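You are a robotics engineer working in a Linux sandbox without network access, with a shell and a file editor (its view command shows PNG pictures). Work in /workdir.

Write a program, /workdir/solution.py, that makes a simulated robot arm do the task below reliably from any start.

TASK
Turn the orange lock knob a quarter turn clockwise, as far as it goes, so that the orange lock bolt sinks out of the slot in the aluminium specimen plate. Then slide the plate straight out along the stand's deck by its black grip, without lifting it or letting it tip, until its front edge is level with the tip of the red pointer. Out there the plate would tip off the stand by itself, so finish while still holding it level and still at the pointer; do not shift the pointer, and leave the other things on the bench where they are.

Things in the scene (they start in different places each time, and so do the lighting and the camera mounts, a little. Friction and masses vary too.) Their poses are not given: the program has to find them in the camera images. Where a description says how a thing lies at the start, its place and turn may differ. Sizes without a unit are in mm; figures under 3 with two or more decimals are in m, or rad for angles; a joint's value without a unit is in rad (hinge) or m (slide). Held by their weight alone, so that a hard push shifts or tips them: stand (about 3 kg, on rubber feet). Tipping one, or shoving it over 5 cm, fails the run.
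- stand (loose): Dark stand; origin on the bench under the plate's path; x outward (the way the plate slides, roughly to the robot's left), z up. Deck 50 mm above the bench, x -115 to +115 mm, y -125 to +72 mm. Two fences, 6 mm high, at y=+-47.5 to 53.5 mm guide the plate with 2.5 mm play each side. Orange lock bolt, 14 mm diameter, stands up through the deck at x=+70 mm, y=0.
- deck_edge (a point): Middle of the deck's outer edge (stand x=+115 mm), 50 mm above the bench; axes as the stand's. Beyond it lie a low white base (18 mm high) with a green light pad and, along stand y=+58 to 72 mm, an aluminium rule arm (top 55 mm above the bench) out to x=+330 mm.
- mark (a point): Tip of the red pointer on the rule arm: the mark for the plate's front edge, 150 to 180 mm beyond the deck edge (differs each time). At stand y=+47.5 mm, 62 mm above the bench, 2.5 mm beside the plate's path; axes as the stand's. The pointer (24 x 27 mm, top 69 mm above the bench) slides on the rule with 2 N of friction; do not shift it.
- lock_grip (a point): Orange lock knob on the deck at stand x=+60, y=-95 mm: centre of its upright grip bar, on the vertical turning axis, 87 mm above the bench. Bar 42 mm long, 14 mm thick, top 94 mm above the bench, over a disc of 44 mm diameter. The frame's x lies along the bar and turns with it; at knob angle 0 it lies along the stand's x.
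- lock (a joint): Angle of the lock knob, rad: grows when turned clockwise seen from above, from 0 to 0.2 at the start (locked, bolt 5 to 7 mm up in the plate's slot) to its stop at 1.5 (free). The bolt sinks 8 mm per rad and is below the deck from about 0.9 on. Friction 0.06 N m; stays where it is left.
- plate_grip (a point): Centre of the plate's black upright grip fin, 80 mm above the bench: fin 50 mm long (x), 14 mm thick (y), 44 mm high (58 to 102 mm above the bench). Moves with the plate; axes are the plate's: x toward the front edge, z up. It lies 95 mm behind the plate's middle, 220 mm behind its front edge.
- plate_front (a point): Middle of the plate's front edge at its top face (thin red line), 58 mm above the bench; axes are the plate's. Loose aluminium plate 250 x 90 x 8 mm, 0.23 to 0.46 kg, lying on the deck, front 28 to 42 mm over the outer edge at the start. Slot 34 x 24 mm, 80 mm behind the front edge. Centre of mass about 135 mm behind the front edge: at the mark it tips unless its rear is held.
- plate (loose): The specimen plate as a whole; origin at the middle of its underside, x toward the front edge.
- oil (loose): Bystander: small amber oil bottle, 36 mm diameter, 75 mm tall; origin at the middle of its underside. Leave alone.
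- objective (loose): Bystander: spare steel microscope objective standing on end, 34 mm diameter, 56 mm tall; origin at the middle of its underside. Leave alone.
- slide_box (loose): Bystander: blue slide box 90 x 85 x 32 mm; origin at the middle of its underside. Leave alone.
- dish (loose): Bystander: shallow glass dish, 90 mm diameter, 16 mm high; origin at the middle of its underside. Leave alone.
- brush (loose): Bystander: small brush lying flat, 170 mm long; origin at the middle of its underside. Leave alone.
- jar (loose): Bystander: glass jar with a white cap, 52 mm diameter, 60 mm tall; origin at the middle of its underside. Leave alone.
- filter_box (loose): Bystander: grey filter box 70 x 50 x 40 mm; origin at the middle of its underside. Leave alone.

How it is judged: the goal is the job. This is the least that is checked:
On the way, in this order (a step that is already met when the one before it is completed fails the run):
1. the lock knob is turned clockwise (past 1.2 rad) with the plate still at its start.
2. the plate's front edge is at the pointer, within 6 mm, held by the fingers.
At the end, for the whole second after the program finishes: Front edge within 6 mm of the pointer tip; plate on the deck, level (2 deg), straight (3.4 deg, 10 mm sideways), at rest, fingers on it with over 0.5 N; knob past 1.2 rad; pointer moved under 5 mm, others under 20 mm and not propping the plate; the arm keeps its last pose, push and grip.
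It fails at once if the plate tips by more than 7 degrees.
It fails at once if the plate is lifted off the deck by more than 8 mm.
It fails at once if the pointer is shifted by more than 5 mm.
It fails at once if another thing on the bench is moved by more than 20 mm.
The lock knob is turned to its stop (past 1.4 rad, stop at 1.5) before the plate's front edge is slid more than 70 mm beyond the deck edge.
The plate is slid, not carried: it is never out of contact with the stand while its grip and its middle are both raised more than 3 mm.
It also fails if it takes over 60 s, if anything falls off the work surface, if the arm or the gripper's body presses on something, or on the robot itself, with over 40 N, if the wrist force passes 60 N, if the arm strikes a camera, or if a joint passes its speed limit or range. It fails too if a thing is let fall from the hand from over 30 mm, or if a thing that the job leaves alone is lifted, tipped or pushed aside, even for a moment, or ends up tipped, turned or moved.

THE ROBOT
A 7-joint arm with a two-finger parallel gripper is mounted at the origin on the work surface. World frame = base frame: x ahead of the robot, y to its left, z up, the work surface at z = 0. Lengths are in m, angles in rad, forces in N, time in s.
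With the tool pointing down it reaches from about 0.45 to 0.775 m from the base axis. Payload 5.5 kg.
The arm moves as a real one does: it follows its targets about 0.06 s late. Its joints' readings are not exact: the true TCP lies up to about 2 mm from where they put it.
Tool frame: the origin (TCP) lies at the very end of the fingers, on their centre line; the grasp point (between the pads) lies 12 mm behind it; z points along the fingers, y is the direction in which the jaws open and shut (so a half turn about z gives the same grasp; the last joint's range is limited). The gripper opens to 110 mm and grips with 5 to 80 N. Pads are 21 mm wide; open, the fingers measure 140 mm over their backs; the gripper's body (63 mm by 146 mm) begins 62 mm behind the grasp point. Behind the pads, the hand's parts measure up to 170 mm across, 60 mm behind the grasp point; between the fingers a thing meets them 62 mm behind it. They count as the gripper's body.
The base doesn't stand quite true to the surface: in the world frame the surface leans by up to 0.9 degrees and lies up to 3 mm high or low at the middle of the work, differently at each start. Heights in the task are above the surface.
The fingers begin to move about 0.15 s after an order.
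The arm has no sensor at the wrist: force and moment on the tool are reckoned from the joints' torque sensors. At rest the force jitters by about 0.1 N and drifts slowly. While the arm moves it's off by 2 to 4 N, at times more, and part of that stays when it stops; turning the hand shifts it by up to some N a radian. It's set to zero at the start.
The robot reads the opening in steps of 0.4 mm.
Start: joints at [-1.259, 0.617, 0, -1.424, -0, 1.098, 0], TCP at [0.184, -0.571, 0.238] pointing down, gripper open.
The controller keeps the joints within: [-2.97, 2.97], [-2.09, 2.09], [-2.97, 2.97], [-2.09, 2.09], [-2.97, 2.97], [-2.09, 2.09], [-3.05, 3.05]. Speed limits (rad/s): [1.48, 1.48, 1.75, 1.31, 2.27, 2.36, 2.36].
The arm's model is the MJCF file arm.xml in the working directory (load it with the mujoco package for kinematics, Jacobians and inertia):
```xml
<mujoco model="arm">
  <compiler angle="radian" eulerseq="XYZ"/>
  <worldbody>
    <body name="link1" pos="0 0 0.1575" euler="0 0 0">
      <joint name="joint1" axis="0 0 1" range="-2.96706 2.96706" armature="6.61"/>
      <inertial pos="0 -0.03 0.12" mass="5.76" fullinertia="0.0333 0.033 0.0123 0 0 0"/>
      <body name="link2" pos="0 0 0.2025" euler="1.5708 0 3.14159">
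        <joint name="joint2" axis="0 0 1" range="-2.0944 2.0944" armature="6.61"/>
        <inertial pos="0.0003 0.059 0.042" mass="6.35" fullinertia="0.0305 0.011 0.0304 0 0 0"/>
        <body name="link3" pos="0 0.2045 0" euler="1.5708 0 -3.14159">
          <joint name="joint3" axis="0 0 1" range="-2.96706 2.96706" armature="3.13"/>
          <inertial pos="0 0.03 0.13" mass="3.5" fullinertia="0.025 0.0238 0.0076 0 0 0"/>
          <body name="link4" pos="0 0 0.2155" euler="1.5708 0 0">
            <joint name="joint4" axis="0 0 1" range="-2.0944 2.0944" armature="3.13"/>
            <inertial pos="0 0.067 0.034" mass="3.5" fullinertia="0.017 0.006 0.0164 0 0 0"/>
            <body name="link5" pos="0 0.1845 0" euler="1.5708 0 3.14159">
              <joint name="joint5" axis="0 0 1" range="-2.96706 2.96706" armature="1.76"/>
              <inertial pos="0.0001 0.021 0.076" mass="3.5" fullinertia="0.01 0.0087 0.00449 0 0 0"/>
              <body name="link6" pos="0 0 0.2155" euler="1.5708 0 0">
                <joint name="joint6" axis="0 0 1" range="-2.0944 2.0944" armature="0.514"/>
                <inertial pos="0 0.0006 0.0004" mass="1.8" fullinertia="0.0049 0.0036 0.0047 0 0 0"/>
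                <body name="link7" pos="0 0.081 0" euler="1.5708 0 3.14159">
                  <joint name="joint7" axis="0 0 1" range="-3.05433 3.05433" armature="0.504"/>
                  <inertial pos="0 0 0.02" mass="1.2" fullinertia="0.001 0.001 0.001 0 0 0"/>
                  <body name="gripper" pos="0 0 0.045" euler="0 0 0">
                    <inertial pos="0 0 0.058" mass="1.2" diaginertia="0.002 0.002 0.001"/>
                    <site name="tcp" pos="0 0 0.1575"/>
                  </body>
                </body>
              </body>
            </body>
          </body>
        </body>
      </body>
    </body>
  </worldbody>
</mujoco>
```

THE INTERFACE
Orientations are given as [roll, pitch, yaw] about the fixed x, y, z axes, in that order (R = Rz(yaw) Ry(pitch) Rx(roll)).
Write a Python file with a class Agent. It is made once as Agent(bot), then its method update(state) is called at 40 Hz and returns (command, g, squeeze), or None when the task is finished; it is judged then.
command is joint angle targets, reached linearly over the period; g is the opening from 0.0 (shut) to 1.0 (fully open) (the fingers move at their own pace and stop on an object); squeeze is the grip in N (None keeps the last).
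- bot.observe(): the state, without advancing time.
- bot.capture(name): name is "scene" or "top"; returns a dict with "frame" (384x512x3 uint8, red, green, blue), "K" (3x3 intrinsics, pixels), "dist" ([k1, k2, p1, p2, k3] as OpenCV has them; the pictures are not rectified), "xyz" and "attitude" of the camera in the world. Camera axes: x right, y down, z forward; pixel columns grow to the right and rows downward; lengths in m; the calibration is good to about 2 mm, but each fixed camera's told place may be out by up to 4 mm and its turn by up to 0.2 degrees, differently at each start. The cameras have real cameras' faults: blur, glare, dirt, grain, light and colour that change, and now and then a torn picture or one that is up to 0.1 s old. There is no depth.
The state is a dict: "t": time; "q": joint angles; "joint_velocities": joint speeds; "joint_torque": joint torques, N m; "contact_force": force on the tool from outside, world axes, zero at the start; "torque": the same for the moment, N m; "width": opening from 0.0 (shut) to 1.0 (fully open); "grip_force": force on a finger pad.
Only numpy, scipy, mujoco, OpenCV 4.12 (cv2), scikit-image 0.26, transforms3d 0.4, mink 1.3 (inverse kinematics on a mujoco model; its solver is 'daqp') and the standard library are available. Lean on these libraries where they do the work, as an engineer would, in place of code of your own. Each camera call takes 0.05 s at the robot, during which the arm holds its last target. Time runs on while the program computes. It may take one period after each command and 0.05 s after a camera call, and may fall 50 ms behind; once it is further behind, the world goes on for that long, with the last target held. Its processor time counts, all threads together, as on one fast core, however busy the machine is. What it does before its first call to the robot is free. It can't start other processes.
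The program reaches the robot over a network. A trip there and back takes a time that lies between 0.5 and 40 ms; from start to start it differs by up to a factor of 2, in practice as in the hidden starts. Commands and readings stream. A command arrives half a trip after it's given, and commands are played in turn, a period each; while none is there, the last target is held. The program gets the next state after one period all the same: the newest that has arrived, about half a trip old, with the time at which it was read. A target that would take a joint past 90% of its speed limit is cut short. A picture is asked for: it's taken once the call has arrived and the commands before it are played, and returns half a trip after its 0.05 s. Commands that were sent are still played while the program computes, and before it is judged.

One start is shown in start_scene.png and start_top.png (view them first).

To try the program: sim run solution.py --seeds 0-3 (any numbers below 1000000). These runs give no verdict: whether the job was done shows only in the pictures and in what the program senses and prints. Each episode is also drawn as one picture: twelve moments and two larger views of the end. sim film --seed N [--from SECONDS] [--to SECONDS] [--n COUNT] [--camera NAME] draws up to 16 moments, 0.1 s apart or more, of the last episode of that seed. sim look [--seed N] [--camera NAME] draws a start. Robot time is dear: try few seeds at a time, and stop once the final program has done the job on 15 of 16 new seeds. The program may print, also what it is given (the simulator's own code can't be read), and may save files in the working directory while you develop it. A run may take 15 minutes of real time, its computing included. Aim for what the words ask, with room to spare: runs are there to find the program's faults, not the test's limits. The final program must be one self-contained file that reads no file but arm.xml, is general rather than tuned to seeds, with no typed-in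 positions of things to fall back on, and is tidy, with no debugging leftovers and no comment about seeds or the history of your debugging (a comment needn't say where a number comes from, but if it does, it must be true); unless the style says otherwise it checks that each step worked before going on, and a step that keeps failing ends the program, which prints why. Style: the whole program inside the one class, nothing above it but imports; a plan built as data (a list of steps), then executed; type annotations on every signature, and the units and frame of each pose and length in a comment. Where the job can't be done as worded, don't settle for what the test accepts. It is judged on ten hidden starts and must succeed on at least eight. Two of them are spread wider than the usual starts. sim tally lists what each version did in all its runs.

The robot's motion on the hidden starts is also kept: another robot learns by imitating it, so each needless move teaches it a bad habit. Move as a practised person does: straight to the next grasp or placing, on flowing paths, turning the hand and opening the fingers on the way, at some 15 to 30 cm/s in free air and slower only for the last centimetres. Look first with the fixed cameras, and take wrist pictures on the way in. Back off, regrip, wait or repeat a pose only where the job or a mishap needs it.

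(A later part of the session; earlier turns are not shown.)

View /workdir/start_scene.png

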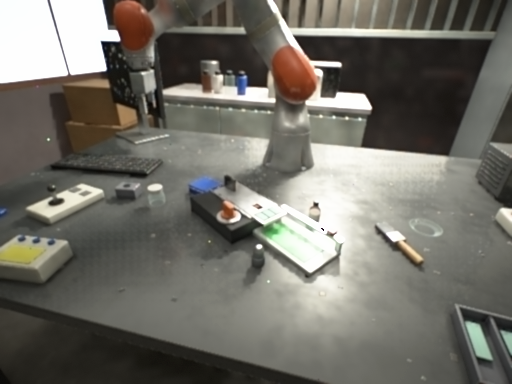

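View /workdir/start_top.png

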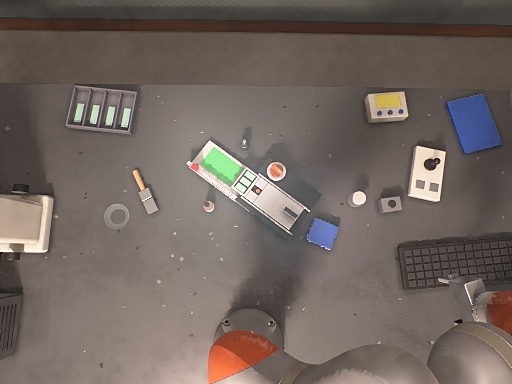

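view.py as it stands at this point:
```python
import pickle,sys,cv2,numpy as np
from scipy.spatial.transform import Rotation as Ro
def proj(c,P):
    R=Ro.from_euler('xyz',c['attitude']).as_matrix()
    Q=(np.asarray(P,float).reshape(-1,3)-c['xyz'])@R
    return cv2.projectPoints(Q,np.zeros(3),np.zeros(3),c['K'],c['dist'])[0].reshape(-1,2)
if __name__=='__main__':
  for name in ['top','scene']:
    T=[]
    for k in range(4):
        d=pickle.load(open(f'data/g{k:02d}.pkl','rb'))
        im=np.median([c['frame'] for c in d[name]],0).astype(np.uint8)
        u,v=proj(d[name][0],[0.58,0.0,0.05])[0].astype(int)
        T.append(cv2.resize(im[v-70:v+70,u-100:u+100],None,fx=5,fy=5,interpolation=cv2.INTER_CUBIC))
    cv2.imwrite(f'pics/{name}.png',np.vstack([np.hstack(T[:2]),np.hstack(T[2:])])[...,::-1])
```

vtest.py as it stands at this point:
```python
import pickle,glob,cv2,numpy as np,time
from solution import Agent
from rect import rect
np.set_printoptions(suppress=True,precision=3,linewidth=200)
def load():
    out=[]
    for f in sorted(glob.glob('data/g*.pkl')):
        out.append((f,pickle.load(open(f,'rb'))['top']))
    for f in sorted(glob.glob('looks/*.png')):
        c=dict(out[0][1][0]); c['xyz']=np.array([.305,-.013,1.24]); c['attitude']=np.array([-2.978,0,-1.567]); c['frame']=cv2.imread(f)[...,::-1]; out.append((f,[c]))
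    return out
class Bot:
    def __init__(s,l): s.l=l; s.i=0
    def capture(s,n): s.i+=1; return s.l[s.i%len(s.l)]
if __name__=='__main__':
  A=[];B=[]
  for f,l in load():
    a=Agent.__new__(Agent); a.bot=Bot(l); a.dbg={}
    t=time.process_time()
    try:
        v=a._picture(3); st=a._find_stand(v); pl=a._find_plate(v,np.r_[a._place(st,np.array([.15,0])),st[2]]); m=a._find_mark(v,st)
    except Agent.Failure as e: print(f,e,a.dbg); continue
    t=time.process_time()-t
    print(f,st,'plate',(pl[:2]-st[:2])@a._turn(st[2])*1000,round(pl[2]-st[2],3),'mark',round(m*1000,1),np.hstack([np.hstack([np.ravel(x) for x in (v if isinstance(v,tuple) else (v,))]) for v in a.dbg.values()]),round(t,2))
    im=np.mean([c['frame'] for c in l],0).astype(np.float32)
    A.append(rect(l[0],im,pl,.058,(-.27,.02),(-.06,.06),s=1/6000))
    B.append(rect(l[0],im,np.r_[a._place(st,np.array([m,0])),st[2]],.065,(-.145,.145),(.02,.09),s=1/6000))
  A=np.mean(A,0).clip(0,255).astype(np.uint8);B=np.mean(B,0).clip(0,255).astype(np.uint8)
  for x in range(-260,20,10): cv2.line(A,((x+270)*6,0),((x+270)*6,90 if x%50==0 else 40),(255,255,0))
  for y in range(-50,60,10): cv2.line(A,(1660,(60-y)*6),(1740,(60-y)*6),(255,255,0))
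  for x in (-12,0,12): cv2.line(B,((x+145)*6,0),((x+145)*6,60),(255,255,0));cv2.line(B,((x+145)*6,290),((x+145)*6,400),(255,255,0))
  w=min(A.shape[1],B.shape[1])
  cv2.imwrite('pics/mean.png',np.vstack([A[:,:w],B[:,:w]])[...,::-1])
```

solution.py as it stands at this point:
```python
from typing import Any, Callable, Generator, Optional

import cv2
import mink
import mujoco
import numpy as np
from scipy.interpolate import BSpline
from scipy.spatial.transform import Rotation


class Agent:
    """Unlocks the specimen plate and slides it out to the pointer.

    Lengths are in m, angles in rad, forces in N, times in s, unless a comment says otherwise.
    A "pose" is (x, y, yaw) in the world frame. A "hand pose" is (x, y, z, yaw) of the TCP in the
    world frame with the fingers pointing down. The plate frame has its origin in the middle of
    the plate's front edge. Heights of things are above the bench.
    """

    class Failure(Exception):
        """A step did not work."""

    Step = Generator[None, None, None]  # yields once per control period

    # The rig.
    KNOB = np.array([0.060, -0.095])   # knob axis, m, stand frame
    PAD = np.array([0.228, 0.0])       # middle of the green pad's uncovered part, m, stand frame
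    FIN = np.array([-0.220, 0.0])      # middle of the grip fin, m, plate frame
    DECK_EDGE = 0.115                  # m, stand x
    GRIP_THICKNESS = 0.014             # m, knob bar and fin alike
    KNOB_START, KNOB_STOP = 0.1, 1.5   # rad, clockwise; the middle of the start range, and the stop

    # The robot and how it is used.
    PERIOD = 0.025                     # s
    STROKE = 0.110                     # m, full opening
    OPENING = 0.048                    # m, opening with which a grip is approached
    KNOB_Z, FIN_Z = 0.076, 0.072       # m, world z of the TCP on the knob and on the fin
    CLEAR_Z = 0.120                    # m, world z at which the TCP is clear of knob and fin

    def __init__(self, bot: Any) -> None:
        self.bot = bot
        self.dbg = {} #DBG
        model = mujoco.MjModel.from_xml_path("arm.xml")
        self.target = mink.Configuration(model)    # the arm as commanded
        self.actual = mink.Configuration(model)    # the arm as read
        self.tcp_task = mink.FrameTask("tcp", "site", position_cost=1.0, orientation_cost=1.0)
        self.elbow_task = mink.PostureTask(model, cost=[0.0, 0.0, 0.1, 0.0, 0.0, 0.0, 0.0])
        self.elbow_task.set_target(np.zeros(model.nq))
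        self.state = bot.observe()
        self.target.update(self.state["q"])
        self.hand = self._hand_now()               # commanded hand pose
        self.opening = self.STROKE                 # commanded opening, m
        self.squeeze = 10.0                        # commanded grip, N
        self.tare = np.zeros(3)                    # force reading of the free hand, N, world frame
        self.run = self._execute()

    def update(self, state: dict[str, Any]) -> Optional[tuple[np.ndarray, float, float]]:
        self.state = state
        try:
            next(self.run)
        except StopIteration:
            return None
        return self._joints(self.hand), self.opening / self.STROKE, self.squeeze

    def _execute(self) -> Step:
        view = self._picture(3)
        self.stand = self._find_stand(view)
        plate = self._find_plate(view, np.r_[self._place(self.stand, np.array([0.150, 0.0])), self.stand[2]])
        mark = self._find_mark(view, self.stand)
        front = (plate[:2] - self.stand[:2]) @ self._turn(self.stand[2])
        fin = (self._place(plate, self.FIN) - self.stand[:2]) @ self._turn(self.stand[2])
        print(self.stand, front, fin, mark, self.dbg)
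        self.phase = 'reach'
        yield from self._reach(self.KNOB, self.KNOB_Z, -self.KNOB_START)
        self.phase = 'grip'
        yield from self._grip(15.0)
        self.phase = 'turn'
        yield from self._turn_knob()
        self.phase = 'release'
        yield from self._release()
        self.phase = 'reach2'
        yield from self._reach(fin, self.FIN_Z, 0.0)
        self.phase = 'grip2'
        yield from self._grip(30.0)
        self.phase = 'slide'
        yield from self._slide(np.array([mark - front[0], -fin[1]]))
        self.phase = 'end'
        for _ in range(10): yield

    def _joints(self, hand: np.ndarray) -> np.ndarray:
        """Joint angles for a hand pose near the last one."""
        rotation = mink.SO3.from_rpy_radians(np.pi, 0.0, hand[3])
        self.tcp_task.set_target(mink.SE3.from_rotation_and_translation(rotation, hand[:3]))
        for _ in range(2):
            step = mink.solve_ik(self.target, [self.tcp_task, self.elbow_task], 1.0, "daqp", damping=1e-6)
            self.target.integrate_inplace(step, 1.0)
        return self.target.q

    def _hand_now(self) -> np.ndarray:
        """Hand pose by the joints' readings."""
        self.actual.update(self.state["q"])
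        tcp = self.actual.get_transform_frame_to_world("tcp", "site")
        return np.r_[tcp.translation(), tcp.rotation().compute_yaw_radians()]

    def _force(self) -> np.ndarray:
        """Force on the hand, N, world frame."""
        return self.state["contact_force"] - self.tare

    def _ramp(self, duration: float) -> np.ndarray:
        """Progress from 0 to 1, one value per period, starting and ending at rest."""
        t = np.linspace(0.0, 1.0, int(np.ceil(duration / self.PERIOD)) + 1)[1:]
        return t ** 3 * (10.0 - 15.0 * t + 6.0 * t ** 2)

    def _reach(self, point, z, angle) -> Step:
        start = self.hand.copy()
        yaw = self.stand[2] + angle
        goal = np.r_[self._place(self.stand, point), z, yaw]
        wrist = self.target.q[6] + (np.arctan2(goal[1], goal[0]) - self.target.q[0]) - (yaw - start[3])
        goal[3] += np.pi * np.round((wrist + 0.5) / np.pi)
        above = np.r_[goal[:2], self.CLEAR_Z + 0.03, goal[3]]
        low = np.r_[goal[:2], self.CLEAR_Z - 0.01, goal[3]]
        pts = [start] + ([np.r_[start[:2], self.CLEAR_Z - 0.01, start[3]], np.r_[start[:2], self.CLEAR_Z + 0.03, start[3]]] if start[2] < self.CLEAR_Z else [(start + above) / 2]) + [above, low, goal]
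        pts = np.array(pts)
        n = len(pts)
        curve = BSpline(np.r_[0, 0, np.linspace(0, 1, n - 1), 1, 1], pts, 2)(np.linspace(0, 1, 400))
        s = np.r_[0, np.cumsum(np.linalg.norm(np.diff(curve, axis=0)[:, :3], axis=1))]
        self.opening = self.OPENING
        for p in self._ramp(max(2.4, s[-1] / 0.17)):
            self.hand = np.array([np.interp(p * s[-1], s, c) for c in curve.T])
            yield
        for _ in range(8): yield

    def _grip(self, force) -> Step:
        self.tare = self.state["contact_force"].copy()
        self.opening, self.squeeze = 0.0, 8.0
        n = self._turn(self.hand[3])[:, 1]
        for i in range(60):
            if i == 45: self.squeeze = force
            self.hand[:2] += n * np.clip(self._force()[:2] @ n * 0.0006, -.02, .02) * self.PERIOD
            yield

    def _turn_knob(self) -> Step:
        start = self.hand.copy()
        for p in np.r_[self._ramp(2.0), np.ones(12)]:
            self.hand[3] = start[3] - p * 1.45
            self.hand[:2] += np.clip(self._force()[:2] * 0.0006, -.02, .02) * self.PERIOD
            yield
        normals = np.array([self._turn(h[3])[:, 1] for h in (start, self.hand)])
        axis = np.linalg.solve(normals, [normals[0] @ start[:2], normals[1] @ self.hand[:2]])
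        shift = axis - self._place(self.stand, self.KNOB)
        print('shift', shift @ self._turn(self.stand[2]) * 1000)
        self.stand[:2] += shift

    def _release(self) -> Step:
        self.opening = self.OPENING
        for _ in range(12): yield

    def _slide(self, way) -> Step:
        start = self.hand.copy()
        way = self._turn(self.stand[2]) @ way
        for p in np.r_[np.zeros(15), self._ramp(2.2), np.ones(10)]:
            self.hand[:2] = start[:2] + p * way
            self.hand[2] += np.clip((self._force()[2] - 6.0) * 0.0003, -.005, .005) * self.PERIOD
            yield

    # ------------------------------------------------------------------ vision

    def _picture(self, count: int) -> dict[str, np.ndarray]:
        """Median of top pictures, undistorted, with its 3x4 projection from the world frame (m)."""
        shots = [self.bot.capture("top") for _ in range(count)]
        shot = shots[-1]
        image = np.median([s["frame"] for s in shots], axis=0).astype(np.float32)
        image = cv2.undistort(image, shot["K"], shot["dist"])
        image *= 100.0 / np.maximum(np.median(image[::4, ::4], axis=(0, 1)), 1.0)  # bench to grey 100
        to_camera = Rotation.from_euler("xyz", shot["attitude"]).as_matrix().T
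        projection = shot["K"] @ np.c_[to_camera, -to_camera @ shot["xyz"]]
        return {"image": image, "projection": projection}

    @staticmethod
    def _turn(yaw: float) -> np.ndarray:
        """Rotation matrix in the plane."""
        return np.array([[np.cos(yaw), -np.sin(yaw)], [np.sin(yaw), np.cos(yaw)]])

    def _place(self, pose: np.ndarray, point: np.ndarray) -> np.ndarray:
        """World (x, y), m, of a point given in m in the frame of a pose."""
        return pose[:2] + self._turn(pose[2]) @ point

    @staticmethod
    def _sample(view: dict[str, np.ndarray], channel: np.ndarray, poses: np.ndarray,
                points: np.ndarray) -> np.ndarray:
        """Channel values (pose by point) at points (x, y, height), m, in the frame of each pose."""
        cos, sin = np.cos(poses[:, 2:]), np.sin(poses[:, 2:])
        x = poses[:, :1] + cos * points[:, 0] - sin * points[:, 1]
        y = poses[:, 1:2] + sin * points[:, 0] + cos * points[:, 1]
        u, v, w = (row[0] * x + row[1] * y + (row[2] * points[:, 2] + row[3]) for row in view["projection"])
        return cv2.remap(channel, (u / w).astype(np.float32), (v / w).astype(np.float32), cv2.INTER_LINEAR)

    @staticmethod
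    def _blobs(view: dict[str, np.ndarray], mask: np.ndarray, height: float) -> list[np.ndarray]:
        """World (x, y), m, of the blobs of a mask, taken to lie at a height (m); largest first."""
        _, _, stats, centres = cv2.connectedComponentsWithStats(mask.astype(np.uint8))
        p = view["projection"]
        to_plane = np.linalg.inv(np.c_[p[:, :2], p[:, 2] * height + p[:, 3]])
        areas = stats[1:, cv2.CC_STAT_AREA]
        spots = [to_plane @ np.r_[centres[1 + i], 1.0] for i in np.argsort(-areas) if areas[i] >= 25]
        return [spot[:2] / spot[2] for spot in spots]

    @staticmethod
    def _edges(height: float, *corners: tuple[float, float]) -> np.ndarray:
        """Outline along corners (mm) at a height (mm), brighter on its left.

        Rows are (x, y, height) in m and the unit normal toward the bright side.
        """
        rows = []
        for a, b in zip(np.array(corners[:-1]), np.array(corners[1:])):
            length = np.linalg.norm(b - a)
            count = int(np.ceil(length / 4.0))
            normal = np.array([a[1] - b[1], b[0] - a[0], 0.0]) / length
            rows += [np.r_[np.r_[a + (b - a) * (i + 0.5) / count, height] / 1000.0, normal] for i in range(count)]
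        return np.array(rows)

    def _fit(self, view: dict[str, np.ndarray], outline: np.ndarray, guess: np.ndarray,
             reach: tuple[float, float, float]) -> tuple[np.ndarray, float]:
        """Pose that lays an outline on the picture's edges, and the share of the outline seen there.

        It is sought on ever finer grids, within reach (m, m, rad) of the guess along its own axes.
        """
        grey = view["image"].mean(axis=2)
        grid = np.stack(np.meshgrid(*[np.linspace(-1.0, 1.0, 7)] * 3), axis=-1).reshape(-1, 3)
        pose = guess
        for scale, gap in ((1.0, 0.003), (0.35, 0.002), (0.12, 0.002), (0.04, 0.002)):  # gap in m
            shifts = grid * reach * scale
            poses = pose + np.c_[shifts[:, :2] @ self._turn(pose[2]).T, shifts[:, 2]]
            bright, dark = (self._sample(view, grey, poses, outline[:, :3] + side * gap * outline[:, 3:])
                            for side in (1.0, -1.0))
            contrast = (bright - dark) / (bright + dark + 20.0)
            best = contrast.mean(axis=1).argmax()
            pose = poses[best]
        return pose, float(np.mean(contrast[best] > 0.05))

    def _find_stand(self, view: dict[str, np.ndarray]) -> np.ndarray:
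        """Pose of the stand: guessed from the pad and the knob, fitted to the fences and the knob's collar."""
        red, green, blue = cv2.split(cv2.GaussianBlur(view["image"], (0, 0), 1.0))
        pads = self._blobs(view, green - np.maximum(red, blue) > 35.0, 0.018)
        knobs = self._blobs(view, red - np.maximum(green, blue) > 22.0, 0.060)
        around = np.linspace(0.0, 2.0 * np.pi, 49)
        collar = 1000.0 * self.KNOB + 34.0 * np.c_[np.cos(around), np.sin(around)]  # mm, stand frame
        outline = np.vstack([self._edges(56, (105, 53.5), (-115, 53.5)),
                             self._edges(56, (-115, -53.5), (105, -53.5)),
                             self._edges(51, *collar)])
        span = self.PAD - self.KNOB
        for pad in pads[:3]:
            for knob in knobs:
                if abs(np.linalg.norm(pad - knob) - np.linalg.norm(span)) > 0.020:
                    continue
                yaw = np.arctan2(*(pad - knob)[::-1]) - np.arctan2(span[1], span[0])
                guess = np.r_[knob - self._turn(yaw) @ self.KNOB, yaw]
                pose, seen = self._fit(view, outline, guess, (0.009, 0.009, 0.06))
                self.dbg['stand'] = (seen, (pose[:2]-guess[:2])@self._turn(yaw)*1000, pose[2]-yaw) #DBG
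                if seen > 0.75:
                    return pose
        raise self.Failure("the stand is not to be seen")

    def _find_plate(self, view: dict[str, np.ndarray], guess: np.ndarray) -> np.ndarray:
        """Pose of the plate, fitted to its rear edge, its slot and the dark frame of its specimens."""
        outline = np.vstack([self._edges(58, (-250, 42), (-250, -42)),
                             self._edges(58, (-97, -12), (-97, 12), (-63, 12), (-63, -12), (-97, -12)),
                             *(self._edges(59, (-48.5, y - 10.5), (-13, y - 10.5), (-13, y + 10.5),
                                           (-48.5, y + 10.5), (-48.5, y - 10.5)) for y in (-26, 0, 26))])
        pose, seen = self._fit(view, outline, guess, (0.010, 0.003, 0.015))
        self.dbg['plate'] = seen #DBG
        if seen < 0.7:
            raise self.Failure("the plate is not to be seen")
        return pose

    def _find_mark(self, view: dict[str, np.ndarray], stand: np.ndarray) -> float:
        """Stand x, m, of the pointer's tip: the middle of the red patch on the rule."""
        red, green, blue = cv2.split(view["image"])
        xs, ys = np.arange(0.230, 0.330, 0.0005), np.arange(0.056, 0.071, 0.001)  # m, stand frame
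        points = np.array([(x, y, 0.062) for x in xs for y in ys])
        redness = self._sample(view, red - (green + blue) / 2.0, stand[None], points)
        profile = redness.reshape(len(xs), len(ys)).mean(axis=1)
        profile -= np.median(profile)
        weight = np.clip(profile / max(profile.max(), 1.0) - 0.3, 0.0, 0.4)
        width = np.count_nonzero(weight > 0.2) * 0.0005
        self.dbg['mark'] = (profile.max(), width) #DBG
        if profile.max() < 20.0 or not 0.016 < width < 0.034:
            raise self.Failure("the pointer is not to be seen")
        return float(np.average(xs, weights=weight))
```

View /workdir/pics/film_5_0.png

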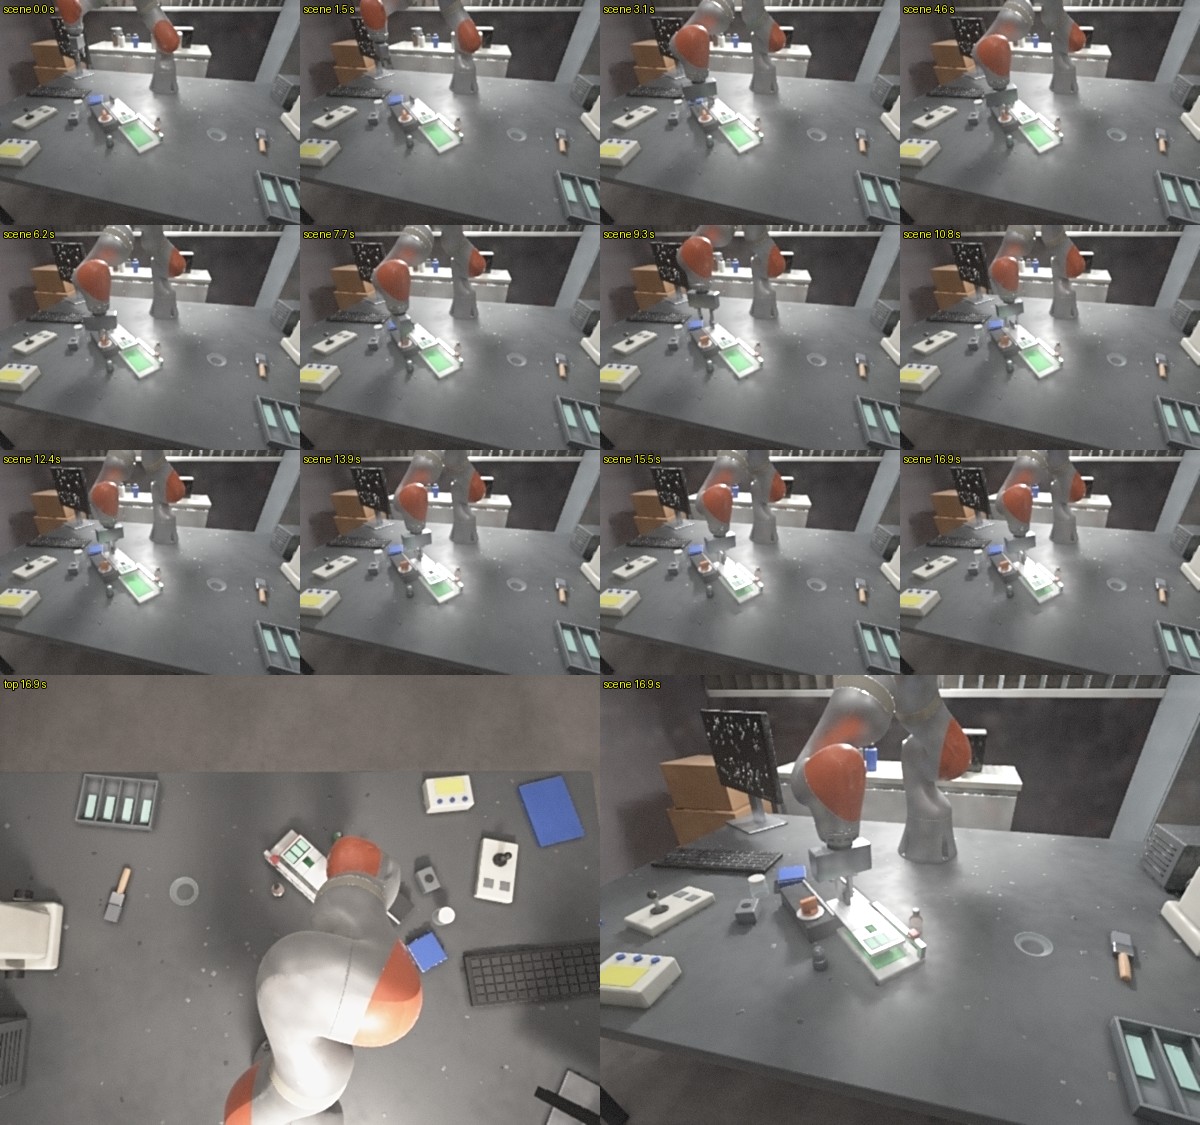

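```bash
cd /workdir; python - <<'E'
import pickle,numpy as np,cv2
from view import proj
d=pickle.load(open('data/r000.pkl','rb'))
for l in d['L'][::4]:
    if 3.7<l['t']<8.3 or 9<l['t']<9.5: print(round(l['t'],2),l['phase'],round(l['q'][6],3),round(l['joint_torque'][6],3),round(l['torque'][2],3))
g=pickle.load(open('data/g03.pkl','rb')); c=g['scene'][0]; im=np.mean([x['frame'] for x in g['scene']],0).astype(np.uint8)
st=np.array([0.473,-0.001,1.369]); R=np.array([[np.cos(st[2]),-np.sin(st[2])],[np.sin(st[2]),np.cos(st[2])]]); k=st[:2]+R@[.06,-.095]
u,v=proj(c,np.r_[k,.07])[0].astype(int); S=16
r=cv2.resize(im[v-25:v+25,u-25:u+25],None,fx=S,fy=S,interpolation=cv2.INTER_CUBIC); r2=r.copy()
t=np.linspace(0,6.3,40)
for rad,z in((.034,.051),(.022,.064)):
    for p in proj(c,np.c_[k[0]+rad*np.cos(t),k[1]+rad*np.sin(t),0*t+z]): cv2.circle(r2,tuple(((p-[u-25,v-25]+.5)*S).astype(int)),2,(0,255,255),-1)
for p in proj(c,[np.r_[k+R@[x,y],.094] for x in(-.021,.021) for y in (-.007,.007)]): cv2.circle(r2,tuple(((p-[u-25,v-25]+.5)*S).astype(int)),4,(0,0,255),-1)
cv2.imwrite('pics/k.png',np.hstack([r,r2])[...,::-1])
E
for s in $(seq 124 183); do f=$(sim look --seed $s --camera top | sed 's/picture: //'); mv $f looks/s$s.png; done; ls looks | wc -l
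```

View /workdir/pics/k.png

```text
3.79 _reach -1.063 -0.356 -0.369
3.89 _reach -1.063 -0.363 -0.362
3.99 _grip -1.063 -0.364 -0.363
4.09 _grip -1.063 -0.366 -0.365
4.19 _grip -1.063 -0.358 -0.356
4.29 _grip -1.063 -0.388 -0.411
4.39 _grip -1.063 -0.427 -0.431
4.49 _grip -1.063 -0.412 -0.421
4.59 _grip -1.062 -0.426 -0.42
4.69 _grip -1.062 -0.421 -0.419
4.79 _grip -1.062 -0.427 -0.428
4.89 _grip -1.062 -0.422 -0.414
4.99 _grip -1.062 -0.419 -0.423
5.09 _grip -1.062 -0.428 -0.416
5.19 _grip -1.062 -0.427 -0.427
5.29 _grip -1.062 -0.418 -0.423
5.39 _grip -1.062 -0.422 -0.418
5.49 _turn_knob -1.062 -0.424 -0.423
5.59 _turn_knob -1.061 -0.072 -0.397
5.69 _turn_knob -1.052 0.336 -0.313
5.79 _turn_knob -1.028 0.695 -0.243
5.89 _turn_knob -0.985 0.954 -0.185
5.99 _turn_knob -0.922 1.062 -0.212
6.09 _turn_knob -0.838 1.147 -0.18
6.19 _turn_knob -0.736 1.162 -0.149
6.29 _turn_knob -0.618 1.104 -0.128
6.39 _turn_knob -0.49 1.018 -0.093
6.49 _turn_knob -0.356 0.808 -0.136
6.59 _turn_knob -0.221 0.605 -0.099
6.69 _turn_knob -0.091 0.393 -0.08
6.79 _turn_knob 0.03 0.087 -0.124
6.89 _turn_knob 0.136 -0.117 -0.107
6.99 _turn_knob 0.225 -0.316 -0.073
7.09 _turn_knob 0.293 -0.487 -0.076
7.19 _turn_knob 0.341 -0.2 0.272
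7.29 _turn_knob 0.369 -0.096 0.376
7.39 _turn_knob 0.382 0.063 0.414
7.49 _turn_knob 0.384 0.347 0.419
7.59 _turn_knob 0.384 0.432 0.424
7.69 _turn_knob 0.384 0.426 0.422
7.79 _release 0.384 0.409 0.41
7.89 _release 0.384 0.412 0.418
7.99 _release 0.384 -0.04 -0.035
8.09 _reach 0.384 -0.041 -0.032
8.19 _reach 0.384 -0.041 -0.034
8.29 _reach 0.384 -0.047 -0.039
9.09 _reach 0.01 -1.646 -0.165
9.19 _reach -0.202 -1.5 -0.102
9.29 _reach -0.414 -1.499 -0.098
9.39 _reach -0.626 -1.68 -0.285
9.49 _reach -0.839 -1.617 -0.226
84
```

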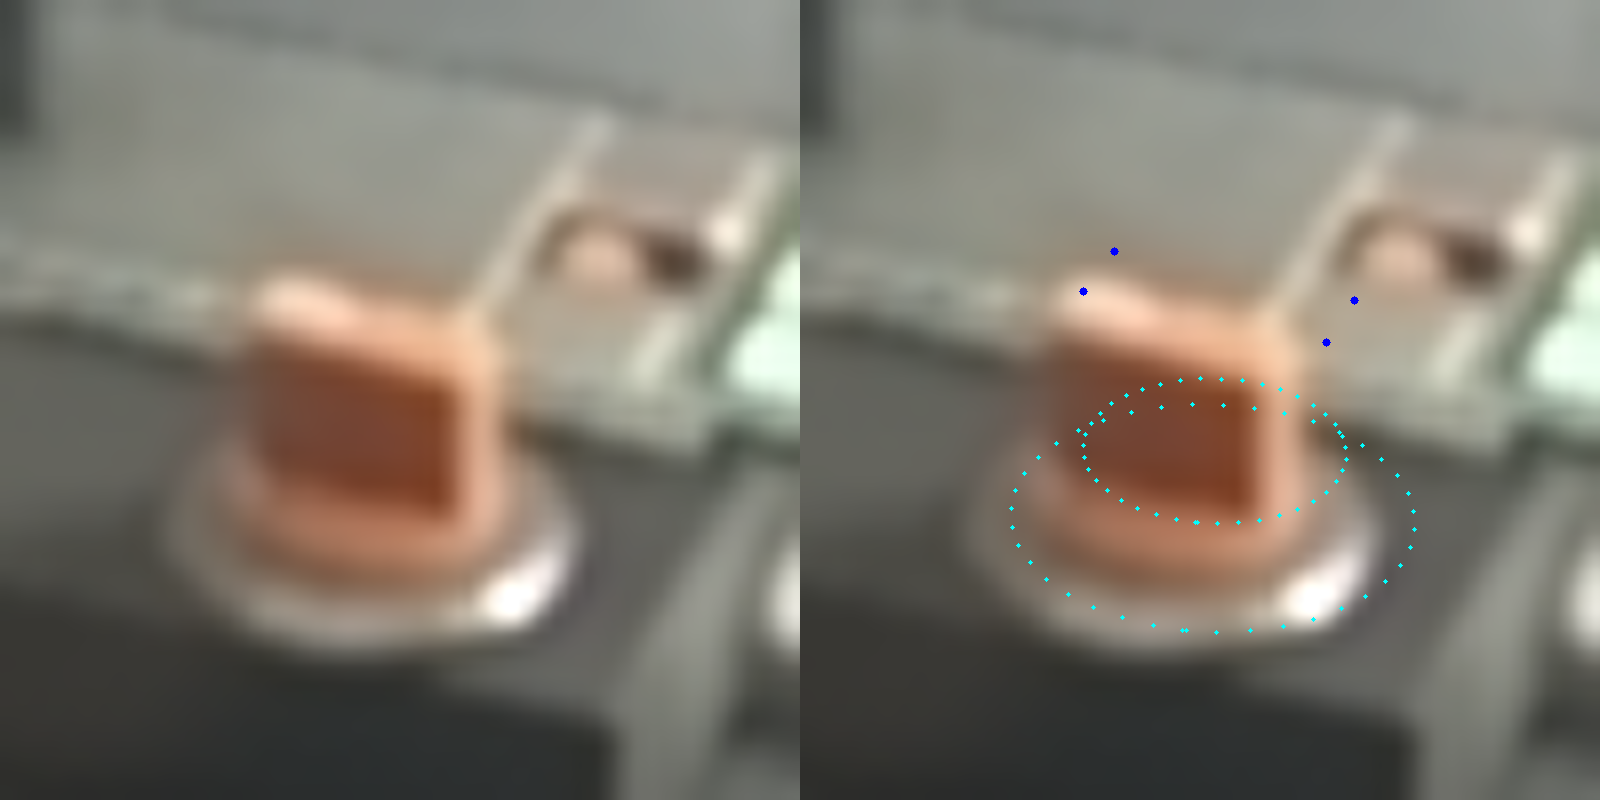

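```bash
cd /workdir; cat > solution.py <<'E'
from typing import Any, Iterator, Optional

import cv2
import mink
import mujoco
import numpy as np
from scipy.interpolate import BPoly
from scipy.spatial.transform import Rotation


class Agent:
    """Unlocks the specimen plate and slides it out to the pointer.

    The top camera finds the stand, the plate and the pointer. Turning the knob tells, by touch,
    how far camera and arm disagree. A last picture checks the plate against the pointer.

    Lengths are in m, angles in rad, forces in N and times in s, unless a comment says otherwise.
    A "pose" is (x, y, yaw) in the world frame. A "hand pose" is (x, y, z, yaw) of the TCP in the
    world frame, fingers pointing down. The plate frame has its origin in the middle of the plate's
    front edge. A "height" is above the bench. Steps are generators that yield once per period.
    """

    class Failure(Exception):
        """A step did not work."""

    # The rig.
    KNOB = np.array([0.060, -0.095])   # m, stand frame: the knob's axis
    PAD = np.array([0.228, 0.0])       # m, stand frame: middle of the green pad's uncovered part
    FIN = np.array([-0.220, 0.0])      # m, plate frame: middle of the grip fin
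    FRONT_RANGE = (0.143, 0.157)       # m, stand x of the plate's front edge at the start
    KNOB_RANGE = (0.0, 0.2)            # rad, clockwise from stand x: the knob at the start
    KNOB_STOP = 1.5                    # rad, clockwise from stand x
    THICKNESS = 0.014                  # m, of the knob's bar and of the fin

    # The robot and how it is used.
    PERIOD = 0.025                     # s
    STROKE = 0.110                     # m, between the pads when fully open
    OPENING = 0.050                    # m, between the pads on the way to a grasp
    KNOB_Z, FIN_Z = 0.076, 0.072       # m, world z of the TCP on the knob and on the fin
    OVER_Z = 0.155                     # m, world z toward which a reach arches, over knob and fin
    SPEED, TURN_RATE = 0.29, 1.7       # m/s and rad/s, at most, in free air
    GIVE = 0.0005                      # m/s per N with which the hand yields sideways
    PRESS = 7.0                        # N, with which the plate is held down on the deck
    TRIES = 3                          # for each stage of the plan

    def __init__(self, bot: Any) -> None:
        self.bot = bot
        model = mujoco.MjModel.from_xml_path("arm.xml")
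        self.target = mink.Configuration(model)    # the arm as commanded
        self.actual = mink.Configuration(model)    # the arm as read
        self.tcp_task = mink.FrameTask("tcp", "site", position_cost=1.0, orientation_cost=1.0)
        self.elbow_task = mink.PostureTask(model, cost=[0.0, 0.0, 0.1, 0.0, 0.0, 0.0, 0.0])
        self.elbow_task.set_target(np.zeros(model.nq))

        self.state = bot.observe()
        self.target.update(self.state["q"])
        self.home = self._hand_now()               # hand pose that leaves the camera a clear view
        self.hand = self.home.copy()               # commanded hand pose
        self.opening = self.STROKE                 # m, commanded
        self.squeeze = 5.0                         # N, commanded
        self.tare = np.zeros(3)                    # N, world frame: force reading of the free hand

        self.stand = np.zeros(3)                   # pose of the stand as the camera has it
        self.offset = np.zeros(2)                  # m, world frame: from the camera's places to the arm's
        self.fin = np.zeros(2)                     # m, stand frame
        self.front = 0.0                           # m, stand x of the plate's front edge
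        self.mark = 0.0                            # m, stand x of the pointer's tip
        self.knob_angle = float(np.mean(self.KNOB_RANGE))  # rad, clockwise from stand x
        self.running = self._execute(self._plan())

    def update(self, state: dict[str, Any]) -> Optional[tuple[np.ndarray, float, float]]:
        self.state = state
        try:
            next(self.running)
        except StopIteration:
            return None
        return self._joints(self.hand), self.opening / self.STROKE, self.squeeze

    # ------------------------------------------------------------------ plan

    def _plan(self) -> list[dict[str, Any]]:
        """The stages in order: their steps, each with its arguments, and what precedes another try."""
        look_again = [(self._release,), (self._withdraw,), (self._look,)]
        return [
            {"name": "find the rig",
             "steps": [(self._look,)],
             "recovery": []},
            {"name": "unlock the plate",
             "steps": [(self._reach_knob,), (self._grip, 15.0), (self._turn_knob,), (self._release,)],
             "recovery": look_again},
            {"name": "take the plate's grip",
             "steps": [(self._reach_fin,), (self._grip, 40.0)],
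             "recovery": look_again},
            {"name": "slide the plate to the pointer",
             "steps": [(self._slide,), (self._check_front,)],
             "recovery": []},
        ]

    def _execute(self, plan: list[dict[str, Any]]) -> Iterator[None]:
        """Runs the stages in turn, and gives up on one that keeps failing."""
        for stage in plan:
            for attempt in range(self.TRIES):
                try:
                    for step, *arguments in (stage["recovery"] if attempt else []) + stage["steps"]:
                        yield from step(*arguments)
                    break
                except self.Failure as failure:
                    print(f"{stage['name']}, try {attempt + 1}: {failure}")
            else:
                print(f"Stopped: could not {stage['name']} in {self.TRIES} tries.")
                return
        print("Done: the plate is held at the pointer.")

    # ------------------------------------------------------------------ steps

    def _look(self) -> Iterator[None]:
        """Finds the stand, the plate and the pointer."""
        view = self._picture(5)
        self.stand = self._find_stand(view)
        plate = self._find_plate(view, float(np.mean(self.FRONT_RANGE)), rear_in_view=True)
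        self.front = self._on_stand(plate[:2])[0]
        self.fin = self._on_stand(self._place(plate, self.FIN))
        self.mark = self._find_mark(view)
        yield

    def _reach_knob(self) -> Iterator[None]:
        """Brings the open fingers to either side of the knob's bar."""
        yield from self._reach(self.KNOB, self.KNOB_Z, -self.knob_angle)

    def _reach_fin(self) -> Iterator[None]:
        """Brings the open fingers to either side of the plate's fin."""
        yield from self._reach(self.fin, self.FIN_Z, 0.0)

    def _grip(self, squeeze: float) -> Iterator[None]:
        """Closes lightly, lets the thing centre the hand, then squeezes (N)."""
        self.squeeze = 5.0
        centred = 0
        for tick in range(100):
            self.opening = max(self.opening - 0.15 * self.PERIOD, 0.0)
            if tick <= 6:  # the arm has come to rest, the fingers touch nothing yet
                self.tare = self.state["contact_force"].copy()
            jaws = self._turn(self.hand[3])[:, 1]
            push = float(self._force()[:2] @ jaws)
            self._give(push * jaws)
            closed = self._width() < self.THICKNESS + 0.001
            centred = centred + 1 if closed and abs(push) < 3.0 else 0
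            if centred >= 2:
                break
            yield
        self.opening, self.squeeze = 0.0, squeeze
        for _ in range(20):
            yield
            if self.state["grip_force"] > 0.7 * squeeze:
                break
        self._check_hold()

    def _turn_knob(self) -> Iterator[None]:
        """Turns the knob until its stop is felt, the hand yielding so as to follow the knob's axis."""
        first, first_angle = self._hand_now(), self.knob_angle
        first_yaw, rate, free_moments = self.hand[3], 0.0, []
        while True:
            aim = first_angle + first_yaw - self.hand[3]  # rad, knob angle commanded
            if aim > self.KNOB_STOP + 0.25:
                raise self.Failure("the knob's stop was not felt")
            braking = np.sqrt(0.25 ** 2 + 2.0 * 2.5 * max(self.KNOB_STOP - 0.02 - aim, 0.0))
            rate = min(rate + 3.0 * self.PERIOD, 1.2, braking)  # rad/s
            self.hand[3] -= rate * self.PERIOD
            self._give(self._force()[:2])
            yield
            last = self._hand_now()
            self.knob_angle = first_angle + (first[3] - last[3] + 1.0) % (2.0 * np.pi) - 1.0
            moment = self.state["torque"][2]
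            if self.knob_angle < self.KNOB_STOP - 0.1 or not free_moments:
                free_moments.append(moment)
            elif moment - np.median(free_moments[-12:]) > 0.2:  # N m
                break
            if np.linalg.norm(self._force()) > 35.0:
                raise self.Failure("the knob binds")
        self._check_hold()
        self.knob_angle = self.KNOB_STOP

        # The axis lay midway between the pads both before and after the turn.
        jaws = np.array([self._turn(hand[3])[:, 1] for hand in (first, last)])
        if abs(np.linalg.det(jaws)) > 0.5:
            axis = np.linalg.solve(jaws, [jaws[0] @ first[:2], jaws[1] @ last[:2]])
            self.offset = axis - self._place(self.stand, self.KNOB)

    def _release(self) -> Iterator[None]:
        """Opens the fingers until they are free."""
        self.opening = self.OPENING
        for _ in range(40):
            yield
            if self._width() > self.THICKNESS + 0.004:
                return
        raise self.Failure("the fingers do not open")

    def _withdraw(self) -> Iterator[None]:
        """Takes the arm out of the camera's view of the rig."""
        yield from self._arch(self.home)
        yield from self._wait(0.15)

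    def _slide(self) -> Iterator[None]:
        """Slides the plate along the stand's centre line to the mark, pressing it on the deck."""
        along, across = self._turn(self.stand[2]).T
        off_centre = self._on_stand(self.hand[:2] - self.offset)[1]  # m, stand y of the hand
        travel = self.mark - self.front
        shares = self._progress(abs(travel) / 0.12, 0.5, 0.7)
        for share in np.r_[np.zeros(4), np.diff(shares, prepend=0.0), np.zeros(8)]:
            force = self._force()
            if abs(force[:2] @ along) > 22.0:
                self.hand[:2] = self._hand_now()[:2]
                yield from self._wait(0.3)
                raise self.Failure("the plate is blocked")
            self.front += share * travel
            self.hand[:2] += share * (travel * along - off_centre * across)
            rub = force[:2] @ across  # N, from a fence if well above the reading's error
            self.hand[:2] += self.GIVE * (rub - np.clip(rub, -6.0, 6.0)) * self.PERIOD * across
            self.hand[2] += np.clip(0.0002 * (force[2] - self.PRESS), -0.004, 0.004) * self.PERIOD
            yield
        self._check_hold()
        if self._force()[2] < 0.4 * self.PRESS:
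            raise self.Failure("the plate does not bear on the deck")

    def _check_front(self) -> Iterator[None]:
        """Compares the plate's front edge with the pointer in a new picture."""
        view = self._picture(3)
        yield
        try:
            plate = self._find_plate(view, self.front, rear_in_view=False)
            mark = self._find_mark(view)
        except self.Failure as failure:
            print(f"No last look, as {failure}; going by the arm's travel.")
            return
        gap = self._on_stand(plate[:2])[0] - mark
        print(f"The front edge is seen {1000.0 * gap:+.1f} mm from the pointer's tip.")
        if abs(gap) > 0.0025:
            self.front, self.mark = mark + gap, mark
            raise self.Failure("the front edge is not level with the pointer")

    # ------------------------------------------------------------------ motion

    def _reach(self, point: np.ndarray, z: float, angle: float) -> Iterator[None]:
        """Takes the hand to a point (m, stand frame) at world z (m), turned by an angle from stand x."""
        goal = np.r_[self._place(self.stand, point) + self.offset, z, self.stand[2] + angle]
        # Of the two equal grasps, take the one that centres a quarter turn in the last joint's range.
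        swing = np.arctan2(goal[1], goal[0]) - self.target.q[0]
        wrist = self.target.q[6] + swing - (goal[3] - self.hand[3])
        goal[3] += np.pi * np.round((wrist + self.KNOB_STOP / 2.0) / np.pi)
        self.opening = self.OPENING
        yield from self._arch(goal)

    def _arch(self, goal: np.ndarray) -> Iterator[None]:
        """One flowing move to a hand pose that leaves and arrives upright; stops if the fingers land."""
        start = self.hand.copy()
        over_start, over_goal = (np.r_[p[:2], max(p[2], self.OVER_Z), p[3]] for p in (start, goal))
        controls = [start, (start + over_start) / 2.0, over_start, over_goal, (over_goal + goal) / 2.0, goal]
        path = BPoly(np.array(controls)[:, None], [0.0, 1.0])(np.linspace(0.0, 1.0, 400))
        strides = np.diff(path, axis=0)
        times = np.hypot(np.linalg.norm(strides[:, :3], axis=1) / self.SPEED, strides[:, 3] / self.TURN_RATE)
        clock = np.r_[0.0, np.cumsum(times)]  # s along the path at full speed
        lifts = []                            # N, world z: the force readings so far
        for share in self._progress(clock[-1], 0.45, 0.8):
            self.hand = np.array([np.interp(share * clock[-1], clock, column) for column in path.T])
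            yield
            lifts.append(self.state["contact_force"][2])
            if lifts[-1] - np.median(lifts[-20:]) > 15.0:
                self.hand = self._hand_now(self.hand[3]) + [0.0, 0.0, 0.003, 0.0]
                raise self.Failure("the fingers met something on the way")

    def _progress(self, cruise: float, speed_up: float, slow_down: float) -> np.ndarray:
        """Share of the way, per period, for a way that takes `cruise` s at full speed, with ramps (s)."""
        duration = max(cruise + (speed_up + slow_down) / 2.0, 0.4)
        t = np.arange(0.5 * self.PERIOD, duration, self.PERIOD)
        ramps = np.minimum([t / speed_up, (duration - t) / slow_down], 1.0)
        way = np.cumsum(np.prod(np.sin(0.5 * np.pi * ramps) ** 2, axis=0))
        return way / way[-1]

    def _give(self, force: np.ndarray) -> None:
        """Yields for one period to a level force (N, world frame), faster while it holds the jaws ajar."""
        velocity = self.GIVE * force
        jaws = self._turn(self.hand[3])[:, 1]
        if abs(force @ jaws) > 4.0:
            ajar = max(self._width() - self.THICKNESS - 0.001, 0.0) / 2.0  # m off centre
            velocity = velocity + np.sign(force @ jaws) * 4.0 * ajar * jaws
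        self.hand[:2] += np.clip(velocity, -0.03, 0.03) * self.PERIOD

    def _wait(self, duration: float) -> Iterator[None]:
        """Holds the command for a time (s)."""
        for _ in range(round(duration / self.PERIOD)):
            yield

    def _joints(self, hand: np.ndarray) -> np.ndarray:
        """Joint angles for a hand pose near the last one."""
        rotation = mink.SO3.from_rpy_radians(np.pi, 0.0, hand[3])
        self.tcp_task.set_target(mink.SE3.from_rotation_and_translation(rotation, hand[:3]))
        for _ in range(2):
            step = mink.solve_ik(self.target, [self.tcp_task, self.elbow_task], 1.0, "daqp", damping=1e-6)
            self.target.integrate_inplace(step, 1.0)
        return self.target.q

    # ------------------------------------------------------------------ senses

    def _hand_now(self, near_yaw: float = 0.0) -> np.ndarray:
        """Hand pose by the joints' readings, its yaw within a half turn of the one given."""
        self.actual.update(self.state["q"])
        tcp = self.actual.get_transform_frame_to_world("tcp", "site")
        turn = (tcp.rotation().compute_yaw_radians() - near_yaw + np.pi) % (2.0 * np.pi) - np.pi
        return np.r_[tcp.translation(), near_yaw + turn]

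    def _force(self) -> np.ndarray:
        """Force on the hand, N, world frame."""
        return self.state["contact_force"] - self.tare

    def _width(self) -> float:
        """Distance between the pads, m."""
        return self.state["width"] * self.STROKE

    def _check_hold(self) -> None:
        """Fails unless the fingers press on something as thick as the bar or the fin."""
        if abs(self._width() - self.THICKNESS) > 0.003 or self.state["grip_force"] < 0.5 * self.squeeze:
            raise self.Failure(f"no proper hold: the pads are {1000.0 * self._width():.1f} mm apart "
                               f"and press with {self.state['grip_force']:.1f} N")

    # ------------------------------------------------------------------ frames

    @staticmethod
    def _turn(yaw: float) -> np.ndarray:
        """Rotation matrix in the plane."""
        return np.array([[np.cos(yaw), -np.sin(yaw)], [np.sin(yaw), np.cos(yaw)]])

    def _place(self, pose: np.ndarray, point: np.ndarray) -> np.ndarray:
        """World (x, y), m, of a point given in m in the frame of a pose."""
        return pose[:2] + self._turn(pose[2]) @ point

    def _on_stand(self, point: np.ndarray) -> np.ndarray:
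        """Stand (x, y), m, of a point given in m in the world frame."""
        return (point - self.stand[:2]) @ self._turn(self.stand[2])

    # ------------------------------------------------------------------ vision

    def _picture(self, count: int) -> dict[str, np.ndarray]:
        """Median of top pictures, undistorted, with its 3x4 projection from the world frame (m)."""
        shots = [self.bot.capture("top") for _ in range(count)]
        shot = shots[-1]
        image = np.median([s["frame"] for s in shots], axis=0).astype(np.float32)
        image = cv2.undistort(image, shot["K"], shot["dist"])
        image *= 100.0 / np.maximum(np.median(image[::4, ::4], axis=(0, 1)), 1.0)  # the bench to grey 100
        red, green, blue = cv2.split(image)
        to_camera = Rotation.from_euler("xyz", shot["attitude"]).as_matrix().T
        return {"grey": (red + green + blue) / 3.0,
                "redness": red - (green + blue) / 2.0,
                "greenness": green - np.maximum(red, blue),
                "projection": shot["K"] @ np.c_[to_camera, -to_camera @ shot["xyz"]]}

    def _find_stand(self, view: dict[str, np.ndarray]) -> np.ndarray:
        """Pose of the stand: guessed from pad and knob, fitted to the fences and the knob's pale collar."""
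        around = np.linspace(0.0, 2.0 * np.pi, 49)
        collar = 1000.0 * self.KNOB + 34.0 * np.c_[np.cos(around), np.sin(around)]  # mm, stand frame
        outline = np.vstack([self._edges(56, (105, 53.5), (-115, 53.5)),            # mm, stand frame
                             self._edges(56, (-115, -53.5), (105, -53.5)),
                             self._edges(51, *collar)])
        span = self.PAD - self.KNOB
        knobs = self._blobs(view, "redness", 30.0, 0.064)
        for pad in self._blobs(view, "greenness", 30.0, 0.018)[:3]:
            for knob in knobs:
                if abs(np.linalg.norm(pad - knob) - np.linalg.norm(span)) > 0.025:
                    continue
                yaw = np.arctan2(*(pad - knob)[::-1]) - np.arctan2(span[1], span[0])
                guess = np.r_[knob - self._turn(yaw) @ self.KNOB, yaw]
                pose, seen = self._fit(view, outline, guess, (0.010, 0.012, 0.08))
                if seen > 0.7:
                    return pose
        raise self.Failure("the stand is not to be seen")

    def _find_plate(self, view: dict[str, np.ndarray], front: float, rear_in_view: bool) -> np.ndarray:
        """Pose of the plate whose front edge lies near a stand x (m), by its slot and three specimens."""
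        parts = [self._edges(58, (-97, -12), (-97, 12), (-63, 12), (-63, -12), (-97, -12))]  # mm, plate frame
        for y in (-26, 0, 26):
            parts.append(self._edges(59, (-48.5, y - 10.5), (-13, y - 10.5), (-13, y + 10.5),
                                     (-48.5, y + 10.5), (-48.5, y - 10.5)))
        if rear_in_view:
            parts.append(self._edges(58, (-250, 42), (-250, -42)))
        guess = np.r_[self._place(self.stand, np.array([front, 0.0])), self.stand[2]]
        pose, seen = self._fit(view, np.vstack(parts), guess, (0.012, 0.004, 0.02))
        if seen < 0.65:
            raise self.Failure("the plate is not to be seen")
        return pose

    def _find_mark(self, view: dict[str, np.ndarray]) -> float:
        """Stand x, m, of the pointer's tip: the middle of the red patch on the rule."""
        xs, ys = np.arange(0.230, 0.330, 0.0005), np.arange(0.056, 0.071, 0.001)  # m, stand frame
        points = np.array([(x, y, 0.062) for x in xs for y in ys])
        profile = self._sample(view, "redness", self.stand[None], points).reshape(len(xs), -1).mean(axis=1)
        profile -= np.median(profile)
        weight = np.clip(profile / max(profile.max(), 1.0) - 0.3, 0.0, 0.4)
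        width = np.count_nonzero(weight > 0.2) * (xs[1] - xs[0])
        if profile.max() < 15.0 or not 0.018 < width < 0.031:
            raise self.Failure("the pointer is not to be seen")
        return float(np.average(xs, weights=weight))

    def _fit(self, view: dict[str, np.ndarray], outline: np.ndarray, guess: np.ndarray,
             reach: tuple[float, float, float]) -> tuple[np.ndarray, float]:
        """Pose that lays an outline on the picture's edges, and the share of the outline seen there.

        It is sought on ever finer grids, within reach (m, m, rad) of the guess along its own axes.
        """
        pose = guess
        for count, scale, gap in ((13, 1.0, 0.003), (7, 0.2, 0.002), (7, 0.07, 0.002), (5, 0.02, 0.002)):
            ticks = np.linspace(-scale, scale, count)
            shifts = np.stack(np.meshgrid(ticks, ticks, ticks), axis=-1).reshape(-1, 3) * reach
            poses = pose + np.c_[shifts[:, :2] @ self._turn(pose[2]).T, shifts[:, 2]]
            bright, dark = (self._sample(view, "grey", poses, outline[:, :3] + side * outline[:, 3:])
                            for side in (gap, -gap))  # m to either side of the edge
            contrast = (bright - dark) / (bright + dark + 20.0)
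            best = contrast.mean(axis=1).argmax()
            pose = poses[best]
        return pose, float(np.mean(contrast[best] > 0.04))

    @staticmethod
    def _edges(height: float, *corners: tuple[float, float]) -> np.ndarray:
        """Outline along corners (mm) at a height (mm), brighter on its left.

        Rows are (x, y, height) in m, then the unit normal toward the bright side.
        """
        rows = []
        for a, b in zip(np.array(corners[:-1]), np.array(corners[1:])):
            length = np.linalg.norm(b - a)
            count = int(np.ceil(length / 4.5))
            normal = np.array([a[1] - b[1], b[0] - a[0], 0.0]) / length
            for share in (np.arange(count) + 0.5) / count:
                rows.append(np.r_[np.r_[a + share * (b - a), height] / 1000.0, normal])
        return np.array(rows)

    @staticmethod
    def _sample(view: dict[str, np.ndarray], channel: str, poses: np.ndarray, points: np.ndarray) -> np.ndarray:
        """A channel's values (pose by point) at points (x, y, height), m, in the frame of each pose."""
        cos, sin = np.cos(poses[:, 2:]), np.sin(poses[:, 2:])
        x = poses[:, :1] + cos * points[:, 0] - sin * points[:, 1]
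        y = poses[:, 1:2] + sin * points[:, 0] + cos * points[:, 1]
        u, v, w = (row[0] * x + row[1] * y + (row[2] * points[:, 2] + row[3]) for row in view["projection"])
        return cv2.remap(view[channel], (u / w).astype(np.float32), (v / w).astype(np.float32), cv2.INTER_LINEAR)

    @staticmethod
    def _blobs(view: dict[str, np.ndarray], channel: str, level: float, height: float) -> list[np.ndarray]:
        """World (x, y), m, of the patches where a channel tops a level, at a height (m); largest first."""
        mask = cv2.GaussianBlur(view[channel], (0, 0), 1.0) > level
        _, _, stats, centres = cv2.connectedComponentsWithStats(mask.astype(np.uint8))
        p = view["projection"]
        to_plane = np.linalg.inv(np.c_[p[:, :2], p[:, 2] * height + p[:, 3]])
        areas = stats[1:, cv2.CC_STAT_AREA]
        spots = [to_plane @ np.r_[centres[1 + i], 1.0] for i in np.argsort(-areas) if areas[i] >= 25]
        return [spot[:2] / spot[2] for spot in spots]
E
cat > vtest.py <<'E'
import pickle,glob,cv2,numpy as np,time,sys
from solution import Agent
np.set_printoptions(suppress=True,precision=2,linewidth=200)
def load():
    out=[]
    for f in sorted(glob.glob('data/g*.pkl')): out.append((f,pickle.load(open(f,'rb'))['top']))
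    for f in sorted(glob.glob('looks/*.png')):
        c=dict(out[0][1][0]); c['xyz']=np.array([.305,-.013,1.24]); c['attitude']=np.array([-2.978,0,-1.567]); c['frame']=cv2.imread(f)[...,::-1]; out.append((f,[c]))
    return out
class Bot:
    def __init__(s,l): s.l=l; s.i=0
    def capture(s,n): s.i+=1; return s.l[s.i%len(s.l)]
class A(Agent):
    def __init__(s,l): s.bot=Bot(l); s.dbg=[]
    def _fit(s,v,o,g,r):
        p,seen=super()._fit(v,o,g,r); s.dbg.append(np.r_[seen,(p[:2]-g[:2])@s._turn(g[2])*1000,(p[2]-g[2])*100]); return p,seen
if __name__=='__main__':
  T=[]
  for f,l in load():
    a=A(l); t=time.process_time()
    try: next(a._look())
    except Agent.Failure as e: print(f,e,a.dbg); continue
    if len(a.dbg)>2: print(f,a.dbg)
    T.append(np.r_[a.stand,a.front*1000,a.fin*1000,a.mark*1000,a.dbg[-2],a.dbg[-1],time.process_time()-t,np.linalg.norm(a._place(a.stand,a.fin))])
  T=np.array(T); print(len(T)); print('stand3 front fin2 mark | standfit4 | platefit4 | cpu r'); print(np.percentile(T,[0,5,50,95,100],axis=0))
E
python vtest.py
```

```text
88
stand3 front fin2 mark | standfit4 | platefit4 | cpu r
[[  0.42  -0.2    0.8  141.88 -78.11  -2.64 265.04   0.75  -3.13  -4.17  -1.89   0.78  -8.12  -1.78  -1.98   0.06   0.41]
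 [  0.44  -0.16   0.85 142.84 -77.15  -1.53 266.53   0.93  -2.35  -3.53  -1.18   0.87  -7.16  -0.61  -1.04   0.06   0.43]
 [  0.48  -0.07   1.1  150.46 -69.52   0.53 281.29   1.    -1.04  -1.48   0.45   0.98   0.46   0.95   0.34   0.07   0.47]
 [  0.55   0.01   1.37 154.8  -65.19   2.19 292.95   1.     0.39   0.94   2.08   1.     4.8    2.35   1.54   0.08   0.54]
 [  0.56   0.05   1.41 156.28 -63.71   2.57 294.19   1.     1.2    2.16   2.48   1.     6.28   3.16   1.82   0.08   0.58]]
```

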